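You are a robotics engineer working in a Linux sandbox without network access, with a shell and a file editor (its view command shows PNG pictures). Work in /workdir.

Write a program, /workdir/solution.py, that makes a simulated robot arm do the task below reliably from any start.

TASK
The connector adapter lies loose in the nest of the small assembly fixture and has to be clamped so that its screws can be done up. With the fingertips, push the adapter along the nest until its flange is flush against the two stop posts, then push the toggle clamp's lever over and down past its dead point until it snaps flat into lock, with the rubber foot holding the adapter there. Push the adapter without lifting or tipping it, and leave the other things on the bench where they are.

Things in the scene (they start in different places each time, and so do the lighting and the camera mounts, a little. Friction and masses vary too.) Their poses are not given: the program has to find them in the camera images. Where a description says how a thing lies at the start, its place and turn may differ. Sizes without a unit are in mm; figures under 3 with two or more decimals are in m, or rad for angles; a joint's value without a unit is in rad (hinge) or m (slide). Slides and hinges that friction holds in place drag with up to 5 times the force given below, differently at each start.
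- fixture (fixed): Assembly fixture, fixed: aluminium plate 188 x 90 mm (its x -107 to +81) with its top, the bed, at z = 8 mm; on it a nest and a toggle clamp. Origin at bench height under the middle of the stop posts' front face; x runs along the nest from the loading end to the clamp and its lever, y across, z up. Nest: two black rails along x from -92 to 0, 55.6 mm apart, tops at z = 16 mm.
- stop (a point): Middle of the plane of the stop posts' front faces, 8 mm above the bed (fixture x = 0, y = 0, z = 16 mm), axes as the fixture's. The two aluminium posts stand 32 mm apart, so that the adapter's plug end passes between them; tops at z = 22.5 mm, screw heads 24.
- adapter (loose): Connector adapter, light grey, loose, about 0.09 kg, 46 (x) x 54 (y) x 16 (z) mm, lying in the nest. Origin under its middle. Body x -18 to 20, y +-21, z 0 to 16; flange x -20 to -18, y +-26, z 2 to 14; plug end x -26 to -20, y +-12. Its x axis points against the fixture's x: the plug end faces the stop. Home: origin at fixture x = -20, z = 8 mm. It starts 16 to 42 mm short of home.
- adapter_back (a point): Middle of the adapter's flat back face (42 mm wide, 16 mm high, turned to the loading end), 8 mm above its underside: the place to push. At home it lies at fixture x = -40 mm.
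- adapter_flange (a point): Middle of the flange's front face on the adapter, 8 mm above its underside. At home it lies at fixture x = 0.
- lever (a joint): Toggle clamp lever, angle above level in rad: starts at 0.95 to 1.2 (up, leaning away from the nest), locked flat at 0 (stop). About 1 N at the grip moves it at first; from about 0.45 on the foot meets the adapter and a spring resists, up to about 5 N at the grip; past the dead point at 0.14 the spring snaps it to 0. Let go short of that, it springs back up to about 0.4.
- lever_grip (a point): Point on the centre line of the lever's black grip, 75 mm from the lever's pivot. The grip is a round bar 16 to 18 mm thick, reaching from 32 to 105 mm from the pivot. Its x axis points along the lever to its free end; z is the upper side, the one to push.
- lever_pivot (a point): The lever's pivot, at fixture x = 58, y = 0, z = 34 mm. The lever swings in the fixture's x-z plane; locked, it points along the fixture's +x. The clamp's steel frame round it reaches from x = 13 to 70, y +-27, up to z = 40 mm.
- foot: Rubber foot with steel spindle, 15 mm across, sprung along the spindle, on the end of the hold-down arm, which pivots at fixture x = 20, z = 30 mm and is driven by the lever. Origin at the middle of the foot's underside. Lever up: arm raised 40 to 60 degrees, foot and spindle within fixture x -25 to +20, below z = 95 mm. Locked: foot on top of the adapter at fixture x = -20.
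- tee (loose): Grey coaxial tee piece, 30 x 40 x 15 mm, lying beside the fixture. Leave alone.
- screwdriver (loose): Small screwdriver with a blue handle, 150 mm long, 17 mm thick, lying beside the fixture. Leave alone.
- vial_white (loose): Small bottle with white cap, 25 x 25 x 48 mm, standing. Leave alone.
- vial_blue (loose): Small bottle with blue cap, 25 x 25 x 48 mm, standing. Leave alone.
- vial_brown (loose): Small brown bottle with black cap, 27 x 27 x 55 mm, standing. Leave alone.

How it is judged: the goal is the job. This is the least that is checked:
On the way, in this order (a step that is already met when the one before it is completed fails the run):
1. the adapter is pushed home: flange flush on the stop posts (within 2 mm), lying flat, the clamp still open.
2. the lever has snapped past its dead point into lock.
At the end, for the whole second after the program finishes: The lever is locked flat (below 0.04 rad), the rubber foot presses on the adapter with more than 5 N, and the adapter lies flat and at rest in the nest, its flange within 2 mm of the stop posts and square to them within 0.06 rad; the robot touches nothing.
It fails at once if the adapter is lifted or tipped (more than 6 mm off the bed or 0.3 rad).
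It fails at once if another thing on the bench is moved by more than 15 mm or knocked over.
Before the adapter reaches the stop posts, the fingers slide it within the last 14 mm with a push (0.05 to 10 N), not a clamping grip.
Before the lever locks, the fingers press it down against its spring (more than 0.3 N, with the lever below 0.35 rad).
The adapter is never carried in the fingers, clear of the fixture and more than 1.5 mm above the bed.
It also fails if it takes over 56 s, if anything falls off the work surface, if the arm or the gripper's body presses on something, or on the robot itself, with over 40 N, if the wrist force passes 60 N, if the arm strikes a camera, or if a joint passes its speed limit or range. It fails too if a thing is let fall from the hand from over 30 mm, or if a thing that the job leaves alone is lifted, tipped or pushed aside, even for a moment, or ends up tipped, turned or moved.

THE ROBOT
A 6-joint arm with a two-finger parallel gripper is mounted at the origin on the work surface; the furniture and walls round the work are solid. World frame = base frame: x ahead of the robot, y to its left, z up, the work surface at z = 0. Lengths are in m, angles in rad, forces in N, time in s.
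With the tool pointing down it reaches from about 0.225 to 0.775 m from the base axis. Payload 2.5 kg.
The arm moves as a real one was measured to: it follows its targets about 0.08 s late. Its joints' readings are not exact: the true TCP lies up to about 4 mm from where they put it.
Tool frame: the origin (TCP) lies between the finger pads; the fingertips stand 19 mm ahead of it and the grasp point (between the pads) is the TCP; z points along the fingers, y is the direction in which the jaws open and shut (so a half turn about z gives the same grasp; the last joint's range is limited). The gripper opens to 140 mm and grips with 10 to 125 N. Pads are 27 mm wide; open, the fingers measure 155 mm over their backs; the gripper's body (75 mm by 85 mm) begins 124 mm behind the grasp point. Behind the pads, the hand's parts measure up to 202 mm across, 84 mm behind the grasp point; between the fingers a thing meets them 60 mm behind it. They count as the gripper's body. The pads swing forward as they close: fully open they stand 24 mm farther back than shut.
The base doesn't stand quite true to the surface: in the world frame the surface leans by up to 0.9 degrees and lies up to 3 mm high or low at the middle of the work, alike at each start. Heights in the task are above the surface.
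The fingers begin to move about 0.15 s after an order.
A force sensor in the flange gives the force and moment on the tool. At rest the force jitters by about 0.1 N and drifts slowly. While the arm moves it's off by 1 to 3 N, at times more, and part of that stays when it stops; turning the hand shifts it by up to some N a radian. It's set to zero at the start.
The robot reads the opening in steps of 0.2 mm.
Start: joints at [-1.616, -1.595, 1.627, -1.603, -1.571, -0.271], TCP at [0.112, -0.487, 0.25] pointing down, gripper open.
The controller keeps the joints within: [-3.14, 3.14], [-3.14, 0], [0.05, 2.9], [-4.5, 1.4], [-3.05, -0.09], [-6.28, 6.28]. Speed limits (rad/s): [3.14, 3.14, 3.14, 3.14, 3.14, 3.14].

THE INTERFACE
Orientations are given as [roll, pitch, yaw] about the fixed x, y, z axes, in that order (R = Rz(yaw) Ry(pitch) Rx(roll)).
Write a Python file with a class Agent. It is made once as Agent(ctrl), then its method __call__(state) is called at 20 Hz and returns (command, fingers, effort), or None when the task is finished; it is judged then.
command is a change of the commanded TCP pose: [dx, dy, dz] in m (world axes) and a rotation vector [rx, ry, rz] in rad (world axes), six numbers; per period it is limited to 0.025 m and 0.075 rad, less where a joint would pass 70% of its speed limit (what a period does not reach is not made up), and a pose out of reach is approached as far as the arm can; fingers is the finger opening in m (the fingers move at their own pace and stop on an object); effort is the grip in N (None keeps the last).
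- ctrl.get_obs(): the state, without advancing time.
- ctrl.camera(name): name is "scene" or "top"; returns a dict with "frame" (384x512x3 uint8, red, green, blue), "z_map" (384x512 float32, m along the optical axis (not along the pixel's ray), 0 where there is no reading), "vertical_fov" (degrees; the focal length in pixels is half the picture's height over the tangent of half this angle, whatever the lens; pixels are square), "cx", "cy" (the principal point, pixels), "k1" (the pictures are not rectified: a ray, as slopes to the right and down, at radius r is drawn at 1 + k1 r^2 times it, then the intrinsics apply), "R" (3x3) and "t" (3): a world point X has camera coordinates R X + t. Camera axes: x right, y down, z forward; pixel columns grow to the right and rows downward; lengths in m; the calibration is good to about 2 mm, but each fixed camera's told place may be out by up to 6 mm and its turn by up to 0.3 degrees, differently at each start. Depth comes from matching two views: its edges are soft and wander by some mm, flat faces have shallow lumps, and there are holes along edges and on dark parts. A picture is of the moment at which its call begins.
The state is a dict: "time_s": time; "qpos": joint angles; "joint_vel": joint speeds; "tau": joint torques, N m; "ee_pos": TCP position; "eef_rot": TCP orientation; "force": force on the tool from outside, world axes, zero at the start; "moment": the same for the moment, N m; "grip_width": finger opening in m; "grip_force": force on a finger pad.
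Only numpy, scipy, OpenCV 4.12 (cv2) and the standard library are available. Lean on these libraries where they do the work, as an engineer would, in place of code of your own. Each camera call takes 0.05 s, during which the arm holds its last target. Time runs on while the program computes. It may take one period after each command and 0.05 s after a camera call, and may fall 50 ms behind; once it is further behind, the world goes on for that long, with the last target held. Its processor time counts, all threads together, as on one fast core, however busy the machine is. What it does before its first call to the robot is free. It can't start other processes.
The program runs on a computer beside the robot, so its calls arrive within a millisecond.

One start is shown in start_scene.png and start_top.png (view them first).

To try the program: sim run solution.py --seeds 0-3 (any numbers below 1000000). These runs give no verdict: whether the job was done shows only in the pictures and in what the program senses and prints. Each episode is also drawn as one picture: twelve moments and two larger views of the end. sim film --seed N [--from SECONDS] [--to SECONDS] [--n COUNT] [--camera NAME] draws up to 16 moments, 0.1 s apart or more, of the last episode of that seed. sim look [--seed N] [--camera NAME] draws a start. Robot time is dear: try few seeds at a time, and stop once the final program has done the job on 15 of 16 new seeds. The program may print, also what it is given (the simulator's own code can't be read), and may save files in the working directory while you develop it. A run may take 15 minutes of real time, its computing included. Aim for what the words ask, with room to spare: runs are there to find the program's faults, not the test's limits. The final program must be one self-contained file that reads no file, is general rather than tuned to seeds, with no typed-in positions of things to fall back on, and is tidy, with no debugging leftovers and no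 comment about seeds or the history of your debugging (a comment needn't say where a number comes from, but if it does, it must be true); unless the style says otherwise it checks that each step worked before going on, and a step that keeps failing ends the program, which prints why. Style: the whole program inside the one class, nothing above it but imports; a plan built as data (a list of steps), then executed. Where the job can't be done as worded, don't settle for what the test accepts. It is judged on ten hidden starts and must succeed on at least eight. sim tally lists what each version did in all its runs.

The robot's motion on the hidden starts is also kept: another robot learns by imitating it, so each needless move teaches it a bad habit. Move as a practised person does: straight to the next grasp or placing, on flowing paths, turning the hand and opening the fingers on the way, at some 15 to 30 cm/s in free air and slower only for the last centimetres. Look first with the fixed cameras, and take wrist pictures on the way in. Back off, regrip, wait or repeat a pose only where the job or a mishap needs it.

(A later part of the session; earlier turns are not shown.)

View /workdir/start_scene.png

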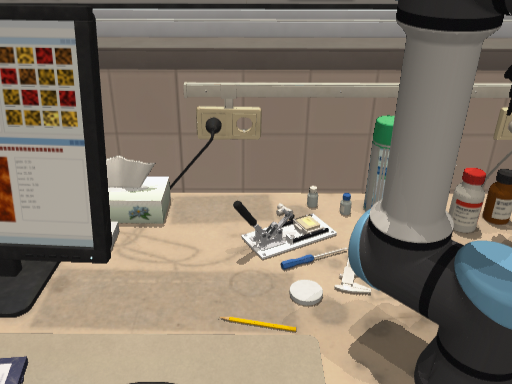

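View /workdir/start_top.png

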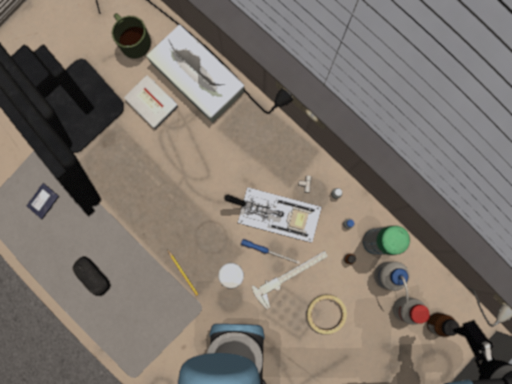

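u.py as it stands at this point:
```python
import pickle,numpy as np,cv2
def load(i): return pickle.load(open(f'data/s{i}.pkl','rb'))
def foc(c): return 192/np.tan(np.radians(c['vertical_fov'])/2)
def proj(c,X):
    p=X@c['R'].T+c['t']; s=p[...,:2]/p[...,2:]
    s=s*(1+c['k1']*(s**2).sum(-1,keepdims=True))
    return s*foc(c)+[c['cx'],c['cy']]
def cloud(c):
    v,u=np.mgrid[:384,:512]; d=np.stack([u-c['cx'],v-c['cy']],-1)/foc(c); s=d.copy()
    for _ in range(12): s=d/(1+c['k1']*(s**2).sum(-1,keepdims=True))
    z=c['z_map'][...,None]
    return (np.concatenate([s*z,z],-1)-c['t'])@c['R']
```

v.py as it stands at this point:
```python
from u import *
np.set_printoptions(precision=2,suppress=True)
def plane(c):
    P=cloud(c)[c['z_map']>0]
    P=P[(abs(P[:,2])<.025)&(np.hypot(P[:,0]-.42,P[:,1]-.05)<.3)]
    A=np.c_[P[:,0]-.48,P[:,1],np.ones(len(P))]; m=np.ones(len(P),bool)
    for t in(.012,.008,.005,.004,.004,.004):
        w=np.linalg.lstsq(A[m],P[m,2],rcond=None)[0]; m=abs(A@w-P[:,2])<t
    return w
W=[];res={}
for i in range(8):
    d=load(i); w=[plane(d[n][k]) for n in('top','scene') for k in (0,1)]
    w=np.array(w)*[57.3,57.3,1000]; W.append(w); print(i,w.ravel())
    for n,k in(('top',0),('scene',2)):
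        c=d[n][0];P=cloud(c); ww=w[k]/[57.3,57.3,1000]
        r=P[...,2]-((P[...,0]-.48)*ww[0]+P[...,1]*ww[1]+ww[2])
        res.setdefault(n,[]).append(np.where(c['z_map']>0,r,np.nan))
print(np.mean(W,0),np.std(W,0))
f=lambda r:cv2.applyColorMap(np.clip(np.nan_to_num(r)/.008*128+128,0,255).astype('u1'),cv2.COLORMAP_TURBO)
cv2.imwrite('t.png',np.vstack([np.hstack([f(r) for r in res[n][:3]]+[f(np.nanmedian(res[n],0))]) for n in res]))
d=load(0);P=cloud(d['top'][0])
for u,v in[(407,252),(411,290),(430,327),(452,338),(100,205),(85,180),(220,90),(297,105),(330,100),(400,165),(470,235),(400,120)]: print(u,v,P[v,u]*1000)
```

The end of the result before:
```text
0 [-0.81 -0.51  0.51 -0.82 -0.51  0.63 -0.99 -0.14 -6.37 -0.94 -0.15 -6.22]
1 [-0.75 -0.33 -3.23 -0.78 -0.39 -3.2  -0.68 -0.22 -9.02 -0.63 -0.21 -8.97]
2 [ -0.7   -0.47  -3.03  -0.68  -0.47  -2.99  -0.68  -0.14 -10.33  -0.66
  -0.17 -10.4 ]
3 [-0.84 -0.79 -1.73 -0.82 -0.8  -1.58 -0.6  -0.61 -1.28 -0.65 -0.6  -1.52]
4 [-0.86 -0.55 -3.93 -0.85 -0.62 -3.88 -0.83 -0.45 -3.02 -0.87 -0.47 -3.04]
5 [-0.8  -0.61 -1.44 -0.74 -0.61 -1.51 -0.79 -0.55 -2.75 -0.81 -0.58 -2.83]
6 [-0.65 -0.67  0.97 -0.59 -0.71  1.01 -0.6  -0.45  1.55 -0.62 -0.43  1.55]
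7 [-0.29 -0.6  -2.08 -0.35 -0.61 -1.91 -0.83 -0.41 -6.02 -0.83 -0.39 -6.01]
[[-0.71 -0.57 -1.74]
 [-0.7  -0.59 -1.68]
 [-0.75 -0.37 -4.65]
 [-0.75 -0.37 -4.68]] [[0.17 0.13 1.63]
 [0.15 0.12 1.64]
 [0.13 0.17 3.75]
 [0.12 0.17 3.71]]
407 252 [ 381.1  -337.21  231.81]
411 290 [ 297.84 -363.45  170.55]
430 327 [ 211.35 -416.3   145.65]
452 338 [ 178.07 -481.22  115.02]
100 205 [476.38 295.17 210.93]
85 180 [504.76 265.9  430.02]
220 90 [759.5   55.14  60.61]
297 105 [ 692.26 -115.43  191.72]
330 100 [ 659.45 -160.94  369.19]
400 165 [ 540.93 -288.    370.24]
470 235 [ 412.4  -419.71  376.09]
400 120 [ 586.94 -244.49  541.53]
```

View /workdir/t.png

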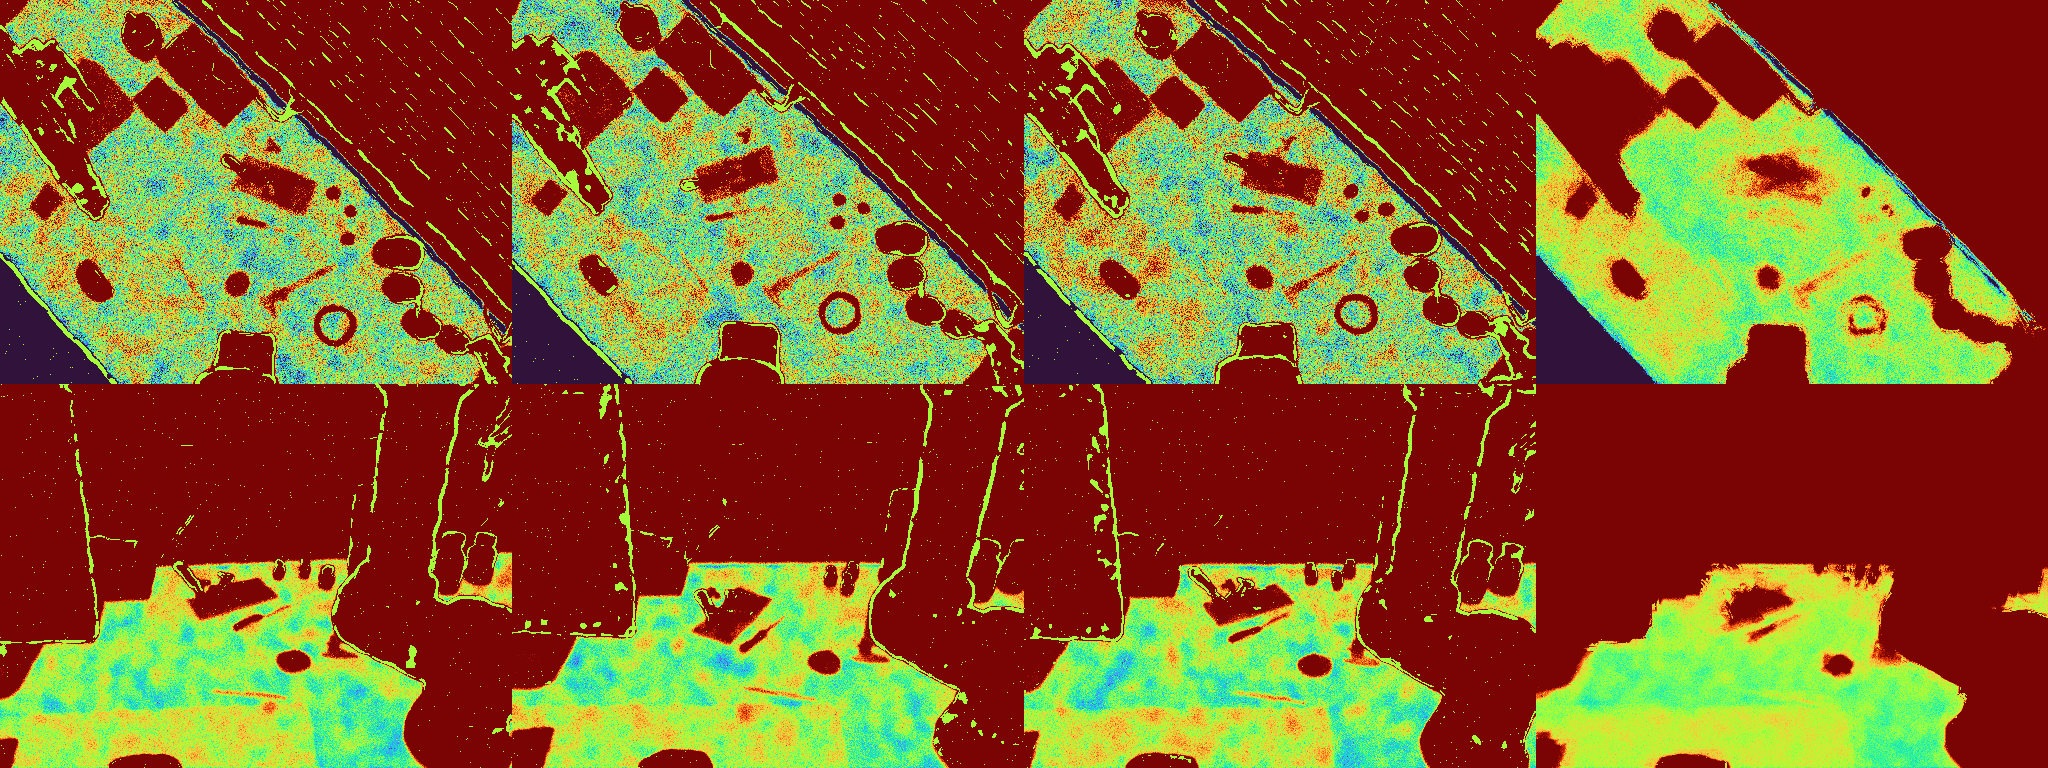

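```bash
cd /workdir; cat >> u.py <<'E'
def plane(c):
    P=cloud(c)[c['z_map']>0]
    P=P[(abs(P[:,2])<.025)&(np.hypot(P[:,0]-.48,P[:,1])<.25)]
    A=np.c_[P[:,:2],np.ones(len(P))]; m=np.ones(len(P),bool)
    for t in(.012,.008,.005,.004,.004,.004):
        w=np.linalg.lstsq(A[m],P[m,2],rcond=None)[0]; m=abs(A@w-P[:,2])<t
    return w
def ortho(c,w,xy,h):
    X=np.dstack([xy,xy@w[:2]+w[2]+h]); uv=proj(c,X).astype('f4')
    return cv2.remap(c['frame'],uv,None,cv2.INTER_CUBIC)
def rot(a): return np.array([[np.cos(a),-np.sin(a)],[np.sin(a),np.cos(a)]])
def coarse(c,w):
    s=.003
    g=np.stack(np.meshgrid(np.arange(.1,.85,s),np.arange(-.45,.45,s),indexing='ij'),-1)
    im=np.log(ortho(c,w,g,.012)[...,2].astype('f4')+20)
    k=np.stack(np.meshgrid(*[np.arange(-40,41)*s]*2,indexing='ij'),-1); best=[]
    for a in np.radians(np.arange(0,360,4)):
        x,y=np.moveaxis(k@rot(a),-1,0);y=abs(y)
        pl=(x>-.107)&(x<.081)&(y<.045); rail=(x>-.092)&(x<0)&(y>.0278)&(y<.0358)
        br=pl&~rail&((y>.028)|(x<-.085))
        K=(br/br.sum()-rail/rail.sum()).astype('f4')
        r=cv2.filter2D(im,-1,K); i=np.unravel_index(r.argmax(),r.shape); best.append((r[i],*g[i],a))
    best.sort(reverse=True); return best
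E
cat > v.py <<'E'
from u import *
import time
rows=[]
for i in range(8):
    d=load(i);c=d['top'][0];w=plane(c);t=time.time();b=coarse(c,w);print(np.round(b[0],3),time.time()-t,[np.round(q,2) for q in b if np.cos(q[3]-b[0][3])<.9][0])
    _,x,y,a=b[0]
    k=np.stack(np.meshgrid(np.arange(-.125,.125,.00025),np.arange(.06,-.06,-.00025)),-1)
    g=k@rot(a).T+[x,y]
    rows.append(np.hstack([ortho(c,w,g,.012),ortho(d['scene'][0],plane(d['scene'][0]),g,.008)]))
cv2.imwrite('t.png',np.vstack(rows[:3])[...,::-1])
E
python3 v.py
```

View /workdir/t.png

```text
[0.747 0.502 0.423 2.374] 0.23221564292907715 [0.74 0.57 0.36 5.52]
[0.765 0.559 0.375 5.515] 0.2330489158630371 [0.75 0.49 0.42 2.58]
[0.808 0.505 0.42  2.513] 0.23218035697937012 [0.79 0.57 0.36 5.52]
[0.762 0.496 0.423 2.374] 0.2354905605316162 [0.75 0.57 0.36 5.52]
[0.835 0.484 0.423 2.374] 0.239577054977417 [0.83 0.56 0.36 5.52]
[0.862 0.502 0.42  2.374] 0.2348189353942871 [0.86 0.57 0.36 5.52]
[0.708 0.559 0.375 5.376] 0.2300877571105957 [0.7  0.49 0.42 2.37]
[0.829 0.493 0.423 2.374] 0.22738289833068848 [0.82 0.57 0.36 5.52]
```

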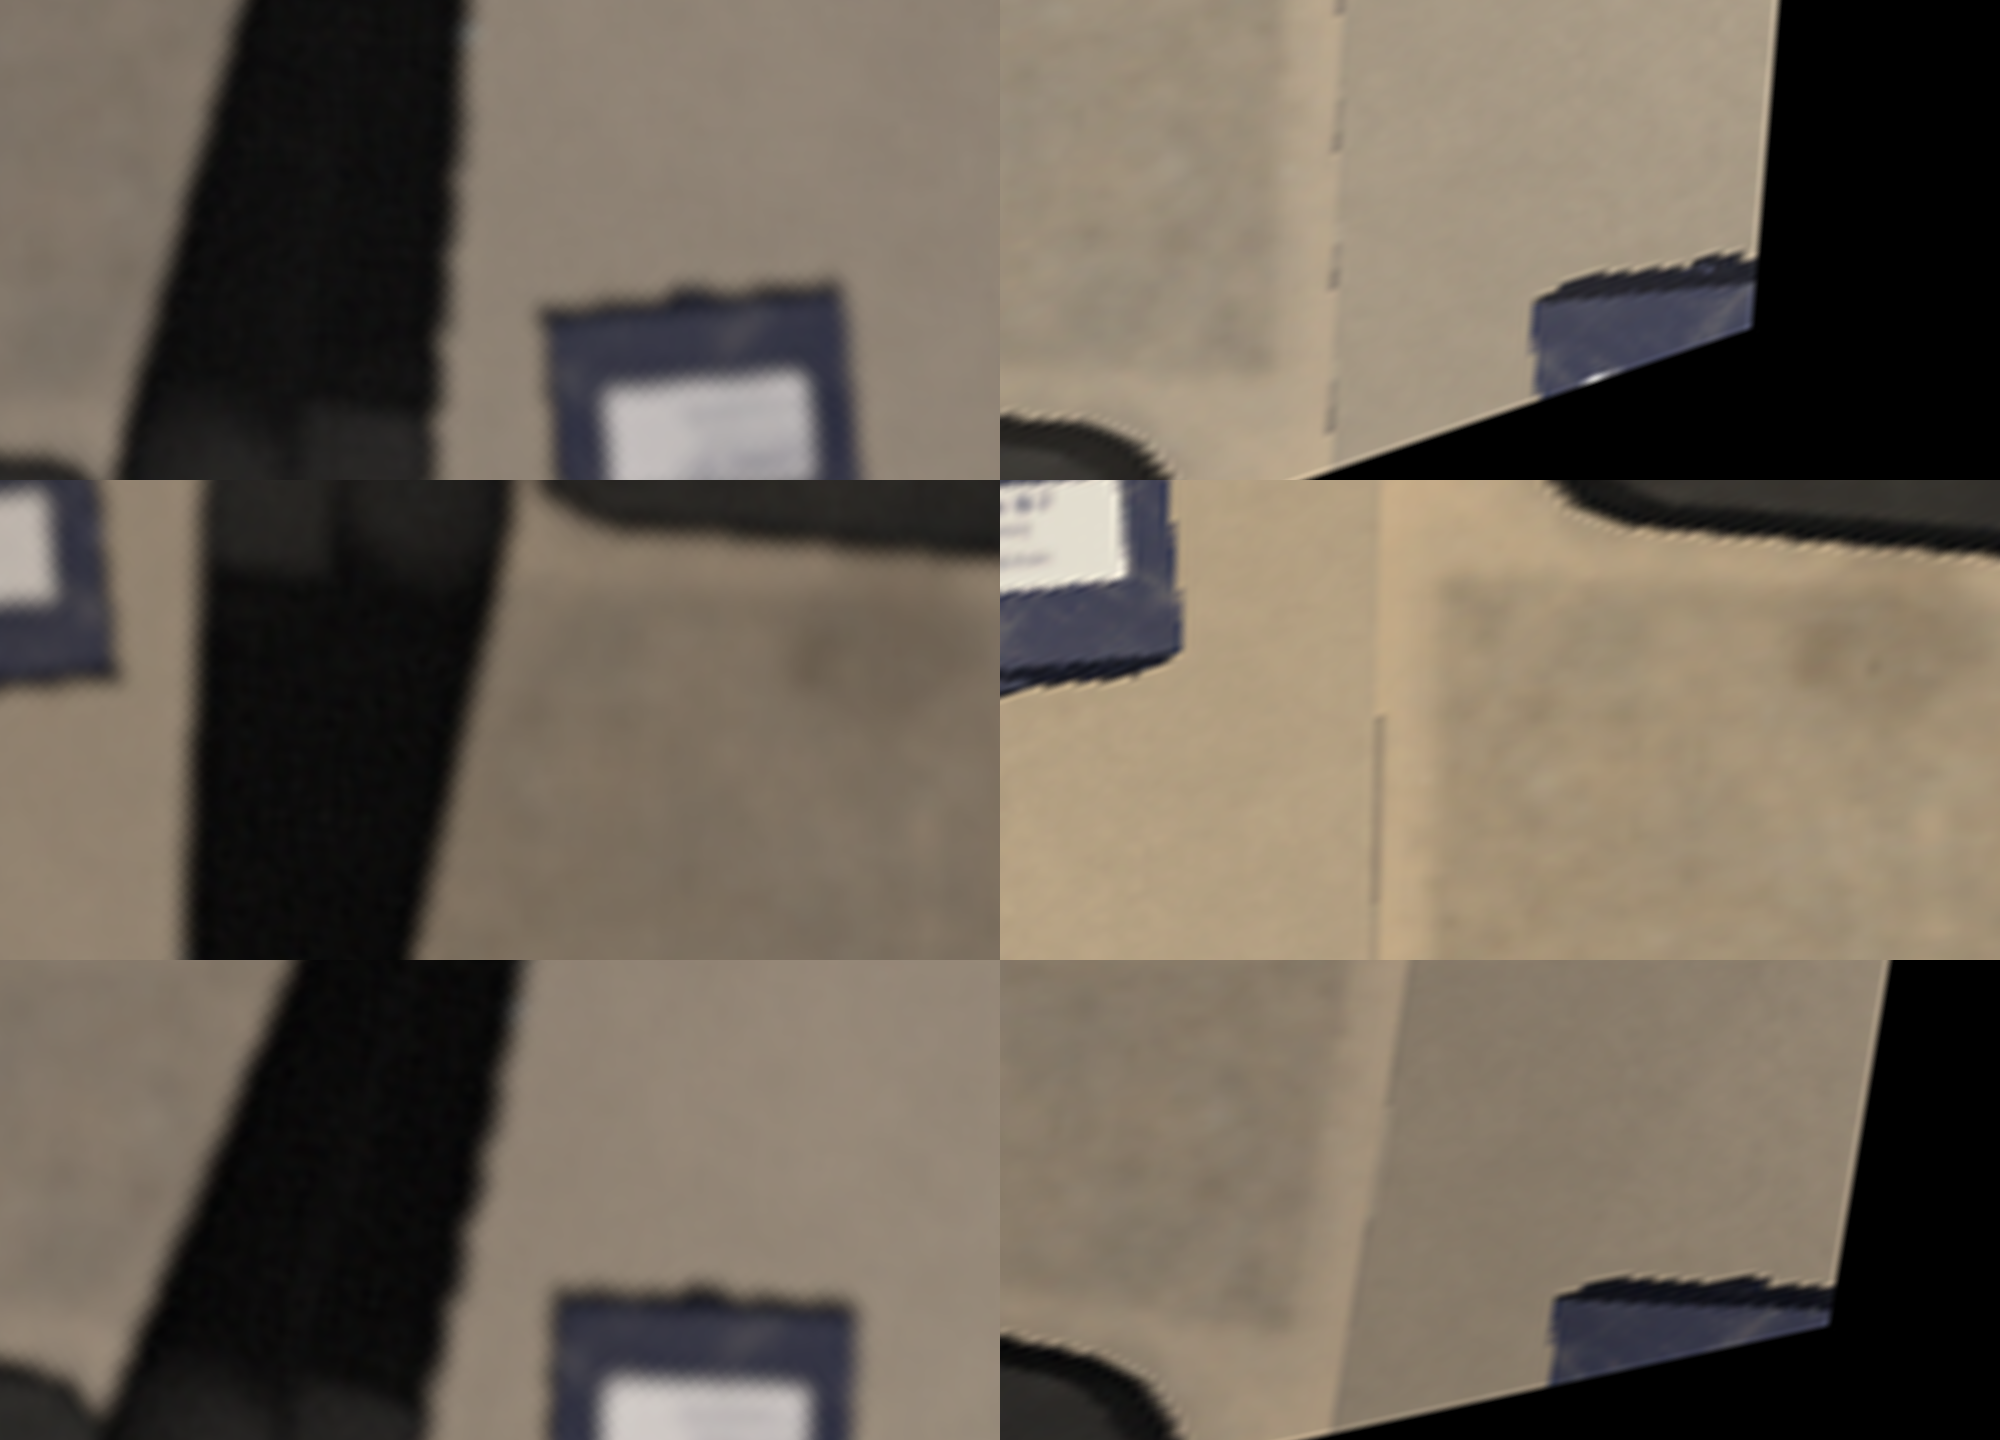

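```bash
cd /workdir; cat >> u.py <<'E'
def coarse(c,w):
    s=.004
    g=np.stack(np.meshgrid(np.arange(.1,.85,s),np.arange(-.5,.5,s),indexing='ij'),-1)
    im=cv2.GaussianBlur(ortho(c,w,g,.012)[...,2].astype('f4'),(0,0),.6)
    k=np.stack(np.meshgrid(*[np.arange(-32,33)*s]*2,indexing='ij'),-1); best=[]
    for a in np.radians(np.arange(0,360,5)):
        x,y=np.moveaxis(k@rot(a),-1,0);y=abs(y)
        pl=(x>-.107)&(x<.081)&(y<.045); rail=(x>-.092)&(x<0)&(y>.0278)&(y<.0358)
        T=np.where(rail,0,np.where(pl,1,.55)).astype('f4')
        T[(x>0)&(x<.11)&(y<.01)]=.3
        M=((x>-.117)&(x<.091)&(y<.055)).astype('f4')
        T=cv2.GaussianBlur(T,(0,0),.6)
        r=np.nan_to_num(cv2.matchTemplate(im,T,cv2.TM_CCOEFF_NORMED,mask=M),posinf=0,neginf=0); i=np.unravel_index(r.argmax(),r.shape); best.append((r[i],*g[i[0]+32,i[1]+32],a))
    best.sort(reverse=True); return best
E
python3 v.py
```

View /workdir/t.png

```text
[ 0.685  0.544 -0.064  1.222] 0.37287378311157227 [ 0.38  0.46 -0.12  2.79]
[0.739 0.532 0.036 1.833] 0.3662846088409424 [ 0.41  0.56 -0.06  4.97]
[ 0.682  0.548 -0.036  1.222] 0.35788750648498535 [0.37 0.72 0.06 2.36]
[0.739 0.552 0.028 1.571] 0.35111522674560547 [ 0.38  0.32 -0.13  5.5 ]
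[ 0.757  0.548 -0.064  1.222] 0.35848188400268555 [0.4  0.36 0.19 4.01]
[ 0.732  0.476 -0.016  1.396] 0.35858893394470215 [ 0.39  0.46 -0.1   4.54]
[0.766 0.536 0.1   1.484] 0.35837793350219727 [0.48 0.53 0.01 4.63]
[ 0.724  0.584 -0.036  1.309] 0.36901235580444336 [ 0.4   0.29 -0.15  4.97]
```

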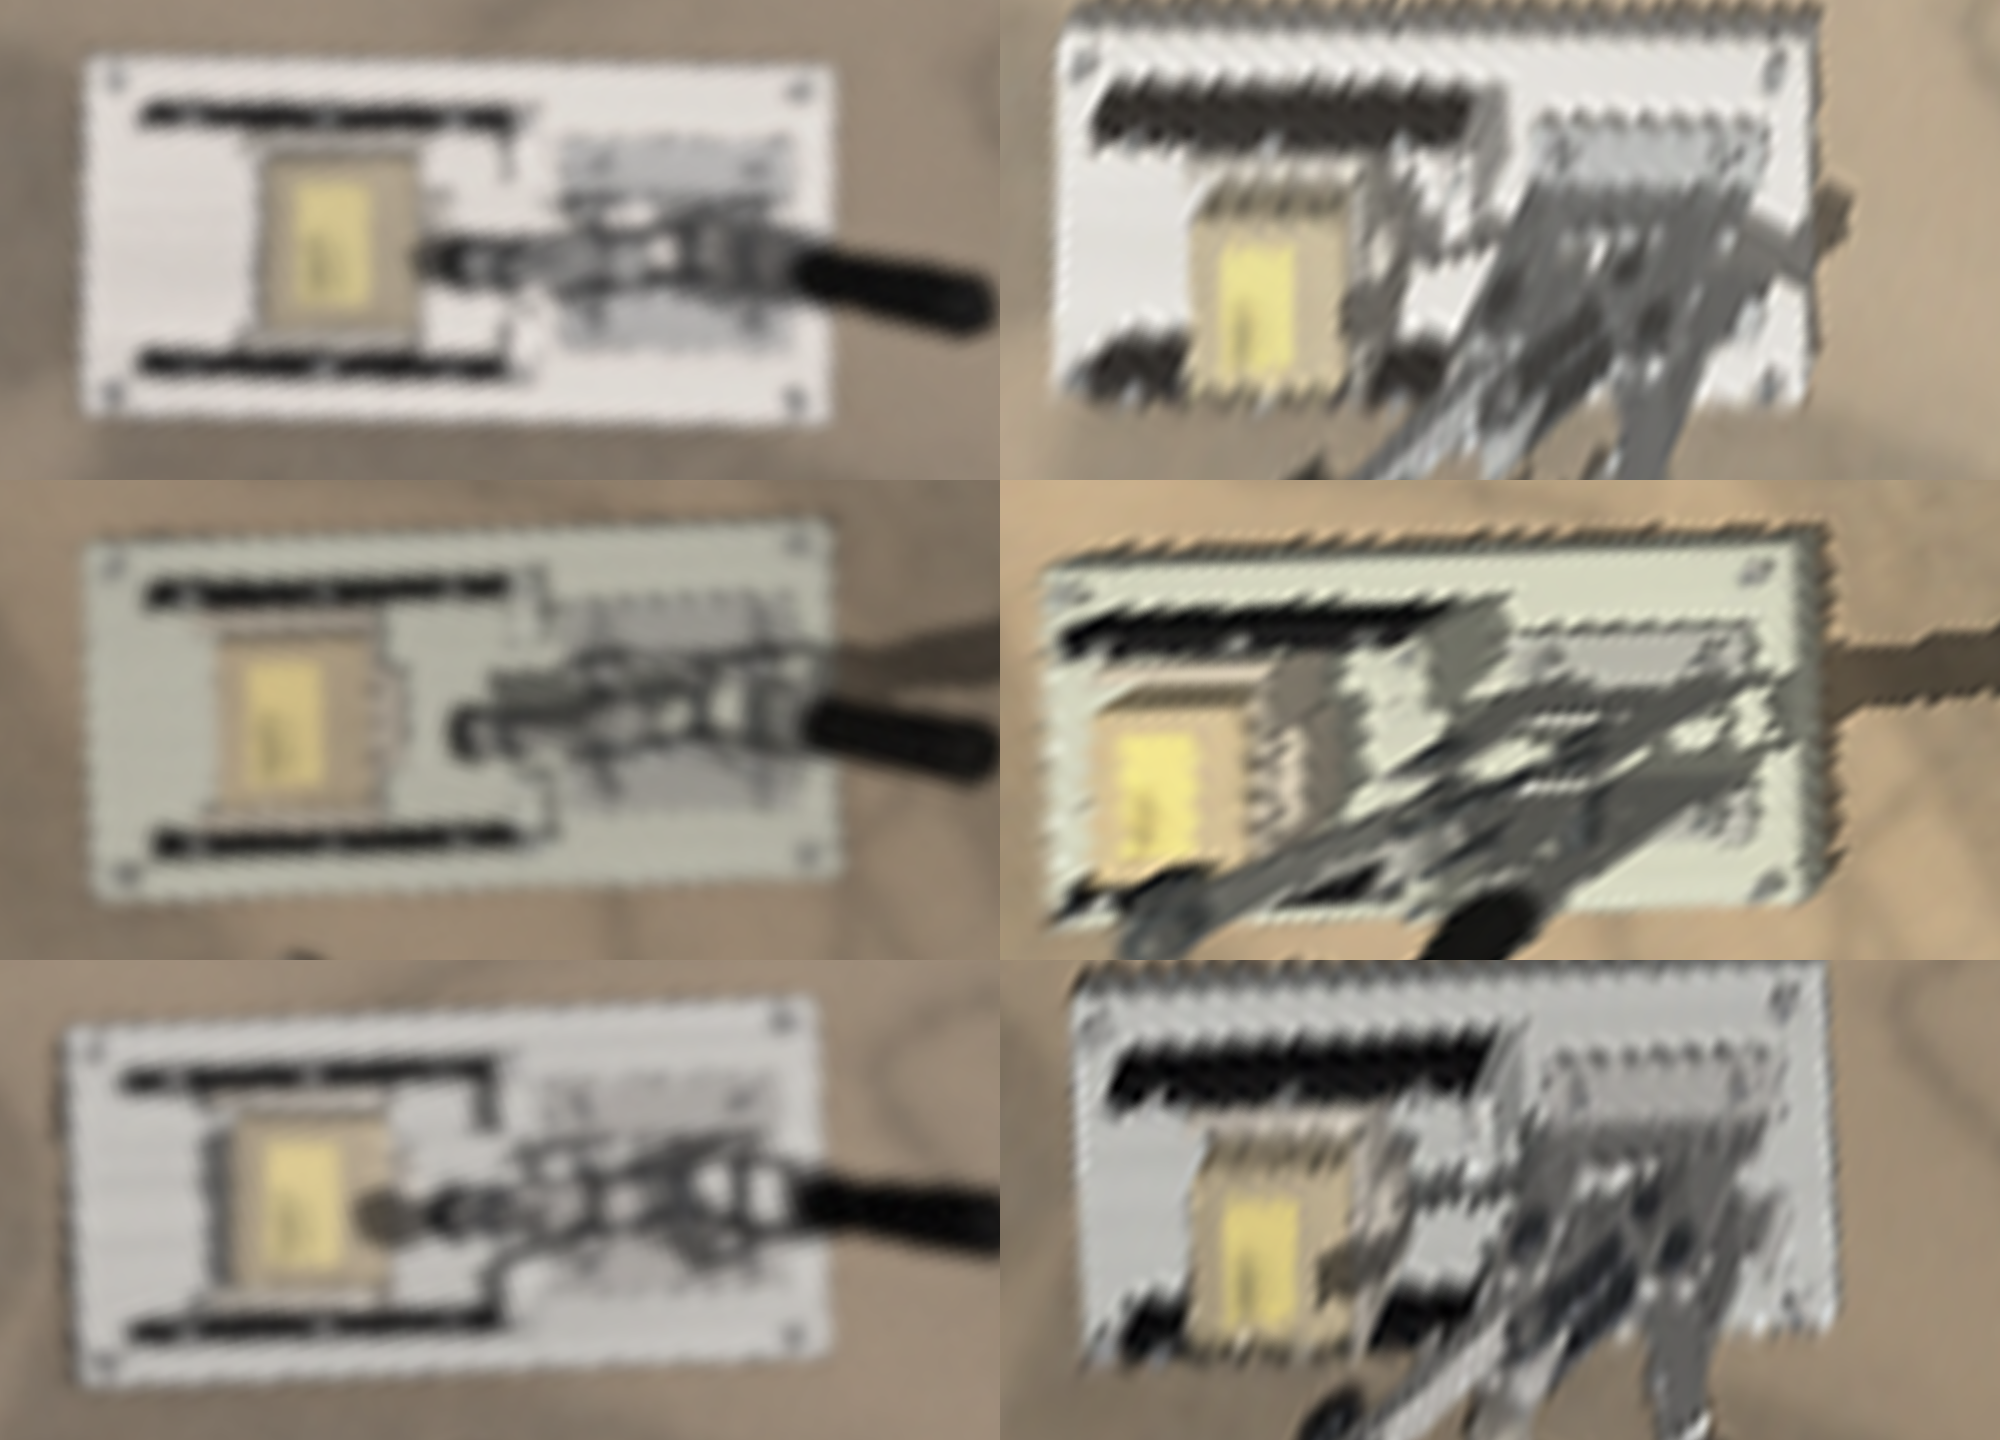

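```bash
cd /workdir; cat > v.py <<'E'
from u import *
d=load(3);P=np.vstack([cloud(d[n][0])[d[n][0]['z_map']>0] for n in('top','scene')])
Q=P[(P[:,2]>.08)&(P[:,2]<.15)&(P[:,0]*.726-P[:,1]*.688>.52)&(P[:,0]>.42)&(P[:,0]<.65)]
m=Q[:,:2].mean(0);n=np.linalg.svd(Q[:,:2]-m,full_matrices=0)[2][1];n*=np.sign(n[0]);print(n,m@n)
s=P[:,:2]@n;t=P[:,:2]@[-n[1],n[0]]
k=(t>.15)&(t<.35)&(s>.45)
for z in np.arange(.06,.8,.02):
    q=s[k&(abs(P[:,2]-z)<.01)]
    if len(q):print(round(z,2),np.percentile(q,[2,50]).round(3),len(q))
for i in range(8):
    c=load(i)['top'][0];_,x,y,a=coarse(c,plane(c))[0];p=np.array([x,y])+rot(a)@[-.11,0];print(i,p@n,p@[-n[1],n[0]])
E
python3 v.py; sim look --seed 7 --camera xx
```

```text
[ 0.71322337 -0.70093682] 0.601394604705913
0.06 [0.53  0.602] 742
0.08 [0.596 0.602] 727
0.1 [0.595 0.601] 738
0.12 [0.597 0.602] 727
0.14 [0.591 0.601] 650
0.16 [0.588 0.6  ] 736
0.18 [0.59  0.601] 696
0.2 [0.588 0.601] 687
0.22 [0.587 0.601] 772
0.24 [0.588 0.6  ] 558
0.26 [0.577 0.582] 682
0.28 [0.579 0.594] 999
0.3 [0.582 0.599] 633
0.32 [0.56  0.566] 580
0.34 [0.559 0.564] 914
0.36 [0.55  0.578] 4009
0.38 [0.564 0.637] 1285
0.4 [0.599 0.641] 1004
0.42 [0.594 0.654] 887
0.44 [0.588 0.59 ] 137
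0.46 [0.586 0.588] 329
0.48 [0.584 0.587] 299
0.5 [0.585 0.59 ] 760
0.52 [0.585 0.589] 197
0.54 [0.584 0.589] 826
0.56 [0.586 0.59 ] 175
0.58 [0.583 0.587] 543
0.6 [0.584 0.59 ] 691
0.62 [0.584 0.586] 220
0.64 [0.583 0.589] 1194
0.66 [0.583 0.588] 200
0.68 [0.582 0.589] 1893
0.7 [0.589 0.594] 221
0.72 [0.584 0.587] 296
0.74 [0.584 0.591] 1621
0.76 [0.584 0.587] 238
0.78 [0.583 0.591] 2617
0 0.47847359193930195 0.23556935956136613
1 0.44898246965329053 0.3427488737233458
2 0.4617002543389574 0.25834336109260503
3 0.4511761173473803 0.32843281068636143
4 0.48132648540166845 0.23837310685603916
5 0.4130175000680473 0.2315828809797105
6 0.38216592546916256 0.3621484735125591
7 0.49592646207417845 0.2879340303681146
refused: cameras: scene, top
```

```bash
cd /workdir; cat > v.py <<'E'
from u import *
ims=[]
for n in('top','scene'):
  H=np.zeros((450,500))
  for i in (3,):
    d=load(i);P=cloud(d[n][0])[d[n][0]['z_map']>0]
    r=((.9-P[:,0])/.002).astype(int);c=((.5-P[:,1])/.002).astype(int);k=(r>=0)&(r<450)&(c>=0)&(c<500)
    np.maximum.at(H,(r[k],c[k]),P[k,2])
  im=cv2.resize(cv2.applyColorMap(np.clip(H/.5*255,0,255).astype('u1'),cv2.COLORMAP_TURBO),None,fx=2,fy=2,interpolation=0)
  for q in range(0,1000,100): cv2.line(im,(q,0),(q,900),(99,99,99));cv2.line(im,(0,q),(1000,q),(99,99,99))
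  for i in range(8):
    c=load(i)['top'][0];_,x,y,a=coarse(c,plane(c))[0];p=[np.array([x,y])+rot(a)@[s,0] for s in(-.11,.143)]
    p=[(int(500-1000*b),int(900-1000*a)) for a,b in p];cv2.arrowedLine(im,*p,(255,255,255),1,tipLength=.04)
  ims.append(im)
cv2.imwrite('t.png',np.hstack(ims))
E
python3 v.py
```

View /workdir/t.png

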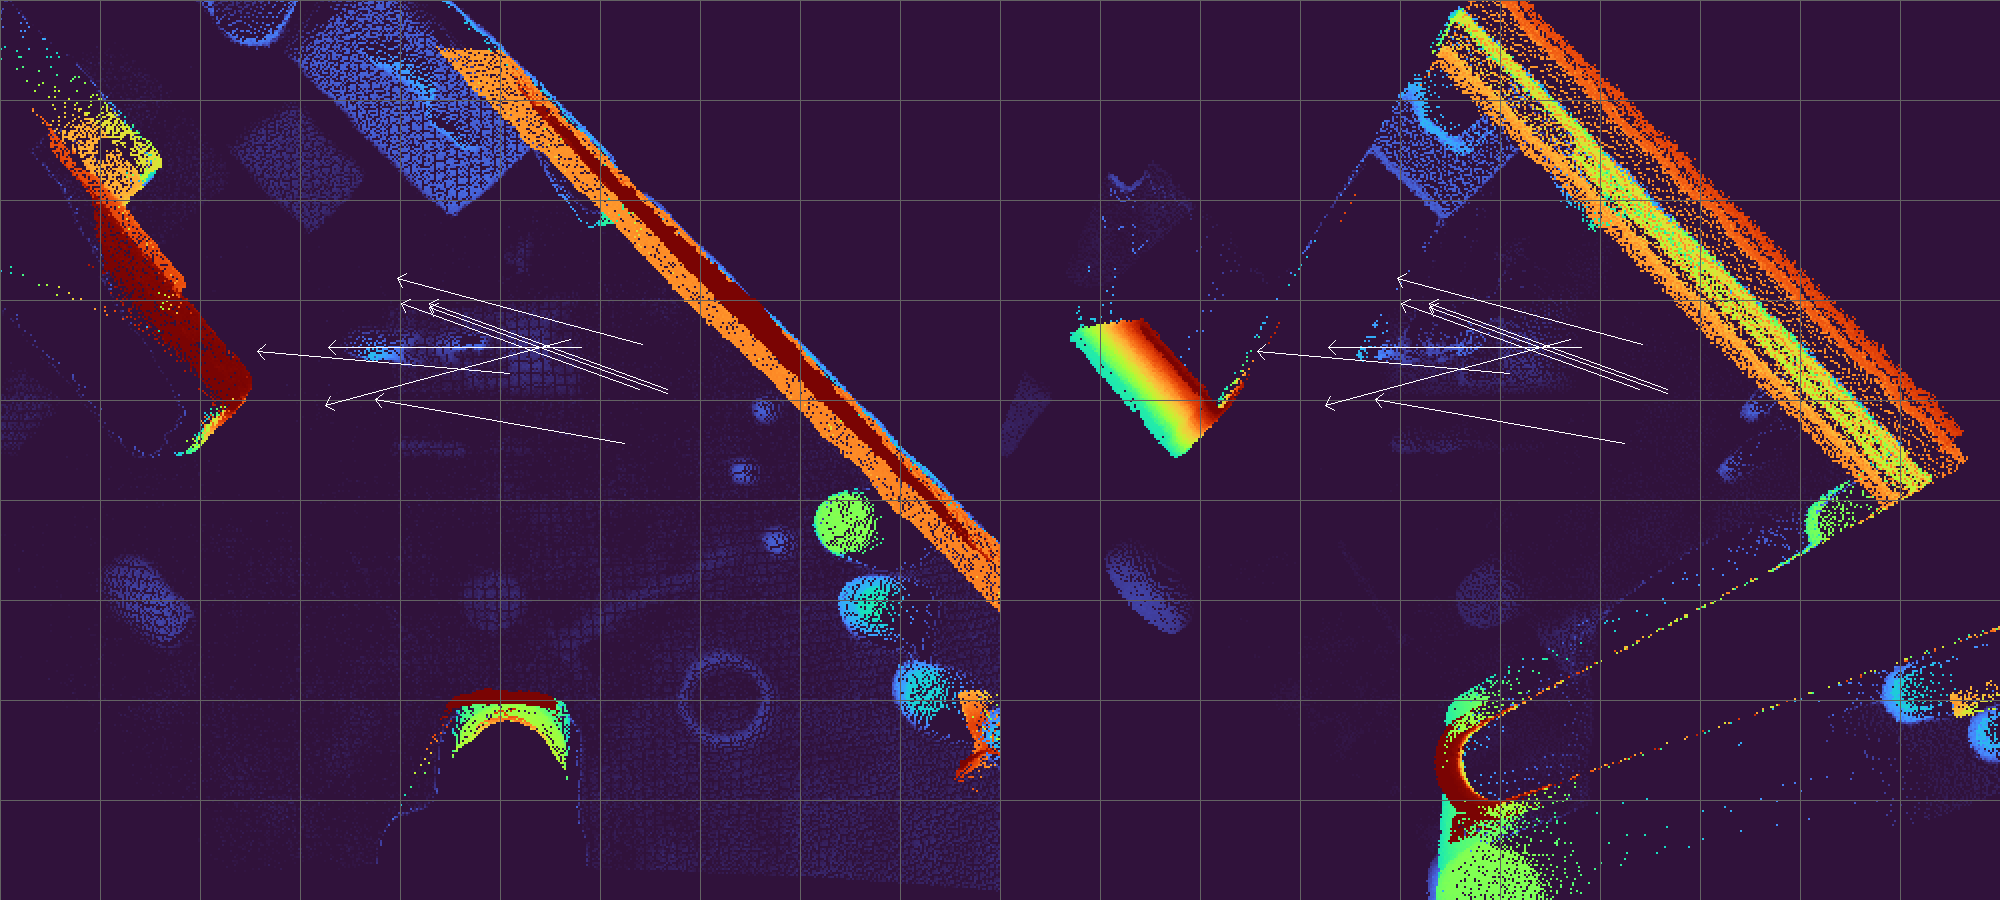

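```bash
cd /workdir; cat > solution.py <<'E'
import itertools

import cv2
import numpy as np
from scipy.interpolate import BSpline
from scipy.optimize import least_squares
from scipy.spatial.transform import Rotation


class Agent:
    """Pushes the adapter home and locks the toggle clamp, both with the shut fingertips.

    A plan (a list of steps) is built from the two fixed cameras and then executed.
    Lengths are in m. A hand pose is [x, y, z, rx, ry, rz] in the fixture's frame: the middle
    of the fingertips, and the rotation vector away from the upright working posture.
    """

    class Failed(Exception):
        """A step did not achieve its aim."""

    # Fixture and adapter; a box is (x0, x1, y0, y1, z0, z1).
    PLATE = (-0.107, 0.081, -0.045, 0.045, 0.0, 0.008)
    RAILS = ((-0.092, 0.0, 0.0278, 0.0338, 0.008, 0.016), (-0.092, 0.0, -0.0338, -0.0278, 0.008, 0.016))
    CLAMP = ((0.0, 0.072, -0.035, 0.035, 0.008, 0.024), (0.013, 0.072, -0.012, 0.012, 0.008, 0.042),
             (-0.025, 0.020, -0.008, 0.008, 0.040, 0.085), (0.060, 0.125, -0.010, 0.010, 0.040, 0.135))
    ADAPTER = (-0.040, -0.002, -0.021, 0.021, 0.008, 0.024)   # its body when home
    LABEL = (-0.031, -0.012, -0.015, 0.015, 0.024, 0.024)
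    PIVOT = np.array([0.058, 0.0, 0.034])
    GRIP_RADIUS = 0.0085

    # ------------------------------------------------------------------ seeing

    @staticmethod
    def focal(cam):
        return cam["z_map"].shape[0] / 2 / np.tan(np.radians(cam["vertical_fov"]) / 2)

    def project(self, cam, points):
        """Pixel positions of world points."""
        local = points @ cam["R"].T + cam["t"]
        ray = local[..., :2] / local[..., 2:]
        ray = ray * (1 + cam["k1"] * (ray ** 2).sum(-1, keepdims=True))
        return ray * self.focal(cam) + [cam["cx"], cam["cy"]]

    def cloud(self, cam, stride=2):
        """World points of the depth picture."""
        v, u = np.nonzero(cam["z_map"][::stride, ::stride])
        v, u = v * stride, u * stride
        ray = drawn = np.c_[u - cam["cx"], v - cam["cy"]] / self.focal(cam)
        for _ in range(6):
            ray = drawn / (1 + cam["k1"] * (ray ** 2).sum(1, keepdims=True))
        return (np.c_[ray, np.ones(len(ray))] * cam["z_map"][v, u, None] - cam["t"]) @ cam["R"]

    @staticmethod
    def bench_plane(points):
        """(a, b, c) of the bench, z = a x + b y + c, among the given points."""
        points = points[np.abs(points[:, 2]) < 0.03]
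        basis = np.c_[points[:, :2], np.ones(len(points))]
        inside = np.ones(len(points), bool)
        for band in (0.012, 0.008, 0.005, 0.004, 0.004, 0.004):
            plane = np.linalg.lstsq(basis[inside], points[inside, 2], rcond=None)[0]
            inside = np.abs(basis @ plane - points[:, 2]) < band
        return plane

    @staticmethod
    def frame_on(plane, x, y, yaw):
        """Origin and rotation of a frame that stands on a plane."""
        rotation = Rotation.from_rotvec([plane[1], -plane[0], 0]) * Rotation.from_rotvec([0, 0, yaw])
        return np.array([x, y, plane @ [x, y, 1]]), rotation

    def search_fixture(self, cam, plane):
        """Rough (x, y, yaw) of the fixture: a bright plate with two black rails, in a plan view."""
        cell, half = 0.004, 32
        grid = np.stack(np.meshgrid(np.arange(0.1, 0.85, cell), np.arange(-0.55, 0.55, cell), indexing="ij"), -1)
        pixels = self.project(cam, np.dstack([grid, grid @ plane[:2] + plane[2] + 0.012]))
        view = cv2.remap(cam["frame"][..., 2].astype("f4"), pixels.astype("f4"), None, cv2.INTER_LINEAR,
                         borderMode=cv2.BORDER_REFLECT)
        view = cv2.GaussianBlur(view, (0, 0), 0.6)
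        u, v = np.mgrid[-half:half + 1, -half:half + 1] * cell
        found = []
        for yaw in np.radians(np.arange(0, 360, 6)):
            x, y = u * np.cos(yaw) + v * np.sin(yaw), v * np.cos(yaw) - u * np.sin(yaw)

            def within(box, grow=0.0):
                return (x > box[0] - grow) & (x < box[1] + grow) & (y > box[2] - grow) & (y < box[3] + grow)

            shades = np.where(within(self.PLATE), 1.0, 0.55)
            shades[within(self.RAILS[0], 0.001) | within(self.RAILS[1], 0.001)] = 0.0
            shades[(x > 0) & (np.abs(y) < 0.01)] = 0.3
            score = cv2.matchTemplate(view, cv2.GaussianBlur(shades.astype("f4"), (0, 0), 0.6),
                                      cv2.TM_CCOEFF_NORMED, mask=within(self.PLATE, 0.01).astype("f4"))
            score = np.nan_to_num(score, posinf=0, neginf=0)
            i, j = np.unravel_index(score.argmax(), score.shape)
            found.append((score[i, j], *grid[i + half, j + half], yaw))
        score, *place = max(found)
        if score < 0.5:
            raise self.Failed(f"the fixture is not in sight (best match {score:.2f})")
        return np.array(place)

    def outline(self, cam, frame, box, shift=0.0):
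        """Convex outline in the picture of a box of the fixture, moved along the nest by shift."""
        corners = np.array(list(itertools.product(box[0:2], box[2:4], box[4:6]))) + [shift, 0, 0]
        pixels = self.project(cam, frame[0] + frame[1].apply(corners))
        return cv2.convexHull(pixels.astype("f4"))[:, 0]

    def fit_fixture(self, cam, plane, place, blurs):
        """Refine (x, y, yaw) by matching a drawing of plate and rails, in free colours, to the picture."""
        frame, fine = self.frame_on(plane, *place), 4
        region = self.outline(cam, frame, np.add(self.PLATE, [-0.016, 0.016, -0.016, 0.016, 0, 0]))
        left, top, width, height = cv2.boundingRect(np.clip(region, 0, np.array(cam["z_map"].shape[::-1]) - 1))
        picture = cam["frame"][top:top + height, left:left + width].astype("f4")

        def cover(outlines):
            canvas = np.zeros((height * fine, width * fine), "u1")
            for corners in outlines:
                corners = ((corners - [left, top] + 0.5) * fine - 0.5) * 16
                cv2.fillConvexPoly(canvas, np.round(corners).astype("i4"), 255, cv2.LINE_8, 4)
            return cv2.resize(canvas, (width, height), interpolation=cv2.INTER_AREA).astype("f4") / 255

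        nest = (-0.082, 0.0, -0.021, 0.021, 0.008, 0.024)
        used = (cover([region]) > 0.5) & (cover([self.outline(cam, frame, b) for b in (nest, *self.CLAMP)]) < 0.5)
        bed = (*self.PLATE[:4], self.PLATE[5], self.PLATE[5])
        scale = np.array([0.001, 0.001, 0.01])

        def misfit(change, target, blur):
            moved = self.frame_on(plane, *(place + change * scale))
            layers = [cover([self.outline(cam, moved, b) for b in boxes]) for boxes in ([self.PLATE], [bed], self.RAILS)]
            basis = np.c_[cv2.GaussianBlur(np.dstack(layers), (0, 0), np.hypot(blur, 0.5))[used], np.ones(len(target))]
            return (basis @ np.linalg.solve(basis.T @ basis + 1e-3 * np.eye(4), basis.T @ target) - target).ravel()

        def slopes(change, *rest):
            return np.column_stack([misfit(change + d, *rest) - misfit(change - d, *rest) for d in np.eye(3) / 2])

        change = np.zeros(3)
        for blur in blurs:
            target = cv2.GaussianBlur(picture, (0, 0), blur)[used]
            change = least_squares(misfit, change, slopes, loss="soft_l1", f_scale=15, max_nfev=8,
                                   xtol=0.01, args=(target, blur)).x
        return place + change * scale

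    @staticmethod
    def fuse(views):
        """Most likely fixture frame, given each camera's frame for it and how a camera can be out."""
        origin, rotation = views[0][1]
        weight = np.diag([0, 0, 0.002 ** -2, 0, 0, 0.0])     # the bench lies near z = 0
        total = weight @ np.r_[-origin, 0, 0, 0]
        for cam, (place, turn) in views:
            sight = place + cam["R"].T @ cam["t"]
            effect = np.eye(6)
            effect[:3, 3:] = np.cross(np.eye(3), sight).T
            spread = effect @ np.diag([0.0025 ** 2] * 3 + [0.0022 ** 2] * 3) @ effect.T
            spread += np.diag([0.001 ** 2] * 3 + [0.0018 ** 2] * 2 + [0.006 ** 2])
            spread[:3, :3] += np.outer(sight, sight) * 0.002 ** 2
            weight += np.linalg.inv(spread)
            total += np.linalg.solve(spread, np.r_[place - origin, (turn * rotation.inv()).as_rotvec()])
        change = np.linalg.solve(weight, total)
        return origin + change[:3], Rotation.from_rotvec(change[3:]) * rotation

    def sample(self, cam, frame, points):
        """Colours seen at points of the fixture's frame (an array rows x columns x 3)."""
        pixels = self.project(cam, frame[0] + points @ frame[1].as_matrix().T)
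        return cv2.remap(cam["frame"], pixels.astype("f4"), None, cv2.INTER_LINEAR).astype(float)

    def adapter_gap(self, cam, frame):
        """How far the adapter is short of home, from the yellow label on its top."""
        x = np.arange(-0.095, 0.005, 0.0005)
        points = np.stack(np.broadcast_arrays(x[:, None], np.linspace(-0.013, 0.013, 14), self.LABEL[5]), -1)
        colour = self.sample(cam, frame, points)
        yellow = np.percentile((colour[..., 1] - colour[..., 2]) / (colour[..., 1] + 30), 70, axis=1)
        length = round((self.LABEL[1] - self.LABEL[0]) / 0.0005)
        kernel = np.r_[-np.ones(8) / 16, np.ones(length) / length, -np.ones(8) / 16]
        score = np.convolve(yellow, kernel, "valid")
        middle = x[0] + (score.argmax() + (len(kernel) - 1) / 2) * 0.0005
        return np.mean(self.LABEL[:2]) - middle, score.max()

    def lever_angle(self, cam, frame):
        """The lever angle at which the line of its black grip looks darkest, and how dark."""
        angles = np.arange(-0.1, 1.35, 0.01)
        along = np.c_[np.cos(angles), 0 * angles, np.sin(angles)]
        points = self.PIVOT + along[:, None] * np.linspace(0.045, 0.1, 12)[:, None]
        shade = self.sample(cam, frame, points).mean((1, 2))
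        dark = shade < shade.min() + 0.25 * (shade.max() - shade.min())
        return angles[dark].mean(), shade.min()/shade.max()
E
cat > v.py <<'E'
from u import *
from solution import Agent
import time
np.set_printoptions(precision=1,suppress=True)
A=Agent.__new__(Agent);rows=[]
for i in range(8):
    d=load(i);t0=time.time();views=[];place=None;r=[]
    for n in('top','scene'):
        c=d[n][0];P=A.cloud(c)
        if place is None: place=A.search_fixture(c,A.bench_plane(P[np.hypot(P[:,0],P[:,1])<.775])); t1=time.time()
        pl=A.bench_plane(P[np.hypot(*(P[:,:2]-place[:2]).T)<.25])
        place=A.fit_fixture(c,pl,place,(2,.6)); f=A.frame_on(pl,*place);views.append((c,f))
        print(i,n,f[0]*1000,round(np.degrees(place[2]),2),np.round(A.adapter_gap(c,f),4).tolist(),np.round(A.lever_angle(c,f),2).tolist())
        im=cv2.resize(c['frame'],None,fx=4,fy=4,interpolation=cv2.INTER_CUBIC)
        g=A.adapter_gap(c,f)[0]
        for b,s in[(A.PLATE,0),(A.RAILS[0],0),(A.RAILS[1],0),(A.ADAPTER,-g),(A.LABEL,-g)]: cv2.polylines(im,[((A.outline(c,f,b,s)+.5)*4-.5).round().astype('i4')],True,(255,0,0))
        u,v=(A.project(c,f[0])*4).astype(int);r.append(im[v-170:v+150,u-250:u+250])
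    F=A.fuse(views);print('  fused',F[0]*1000,[F[1].inv().apply(v[1][0]-F[0])*1000 for v in views],round(t1-t0,2),round(time.time()-t1,2))
    rows.append(np.hstack(r))
cv2.imwrite('t.png',np.hstack([np.vstack(rows[:4]),np.vstack(rows[4:])])[...,::-1])
E
OMP_NUM_THREADS=1 python3 v.py
```

View /workdir/t.png

```text
Traceback (most recent call last):
  File "/workdir/v.py", line 12, in <module>
    place=A.fit_fixture(c,pl,place,(2,.6)); f=A.frame_on(pl,*place);views.append((c,f))
  File "/workdir/solution.py", line 109, in fit_fixture
    left, top, width, height = cv2.boundingRect(np.clip(region, 0, np.array(cam["z_map"].shape[::-1]) - 1))
                               ~~~~~~~~~~~~~~~~^^^^^^^^^^^^^^^^^^^^^^^^^^^^^^^^^^^^^^^^^^^^^^^^^^^^^^^^^^^^
cv2.error: OpenCV(4.12.0) /io/opencv/modules/imgproc/src/geometry.cpp:711: error: (-215:Assertion failed) npoints >= 0 && (depth == CV_32F || depth == CV_32S) in function 'pointSetBoundingRect'
```

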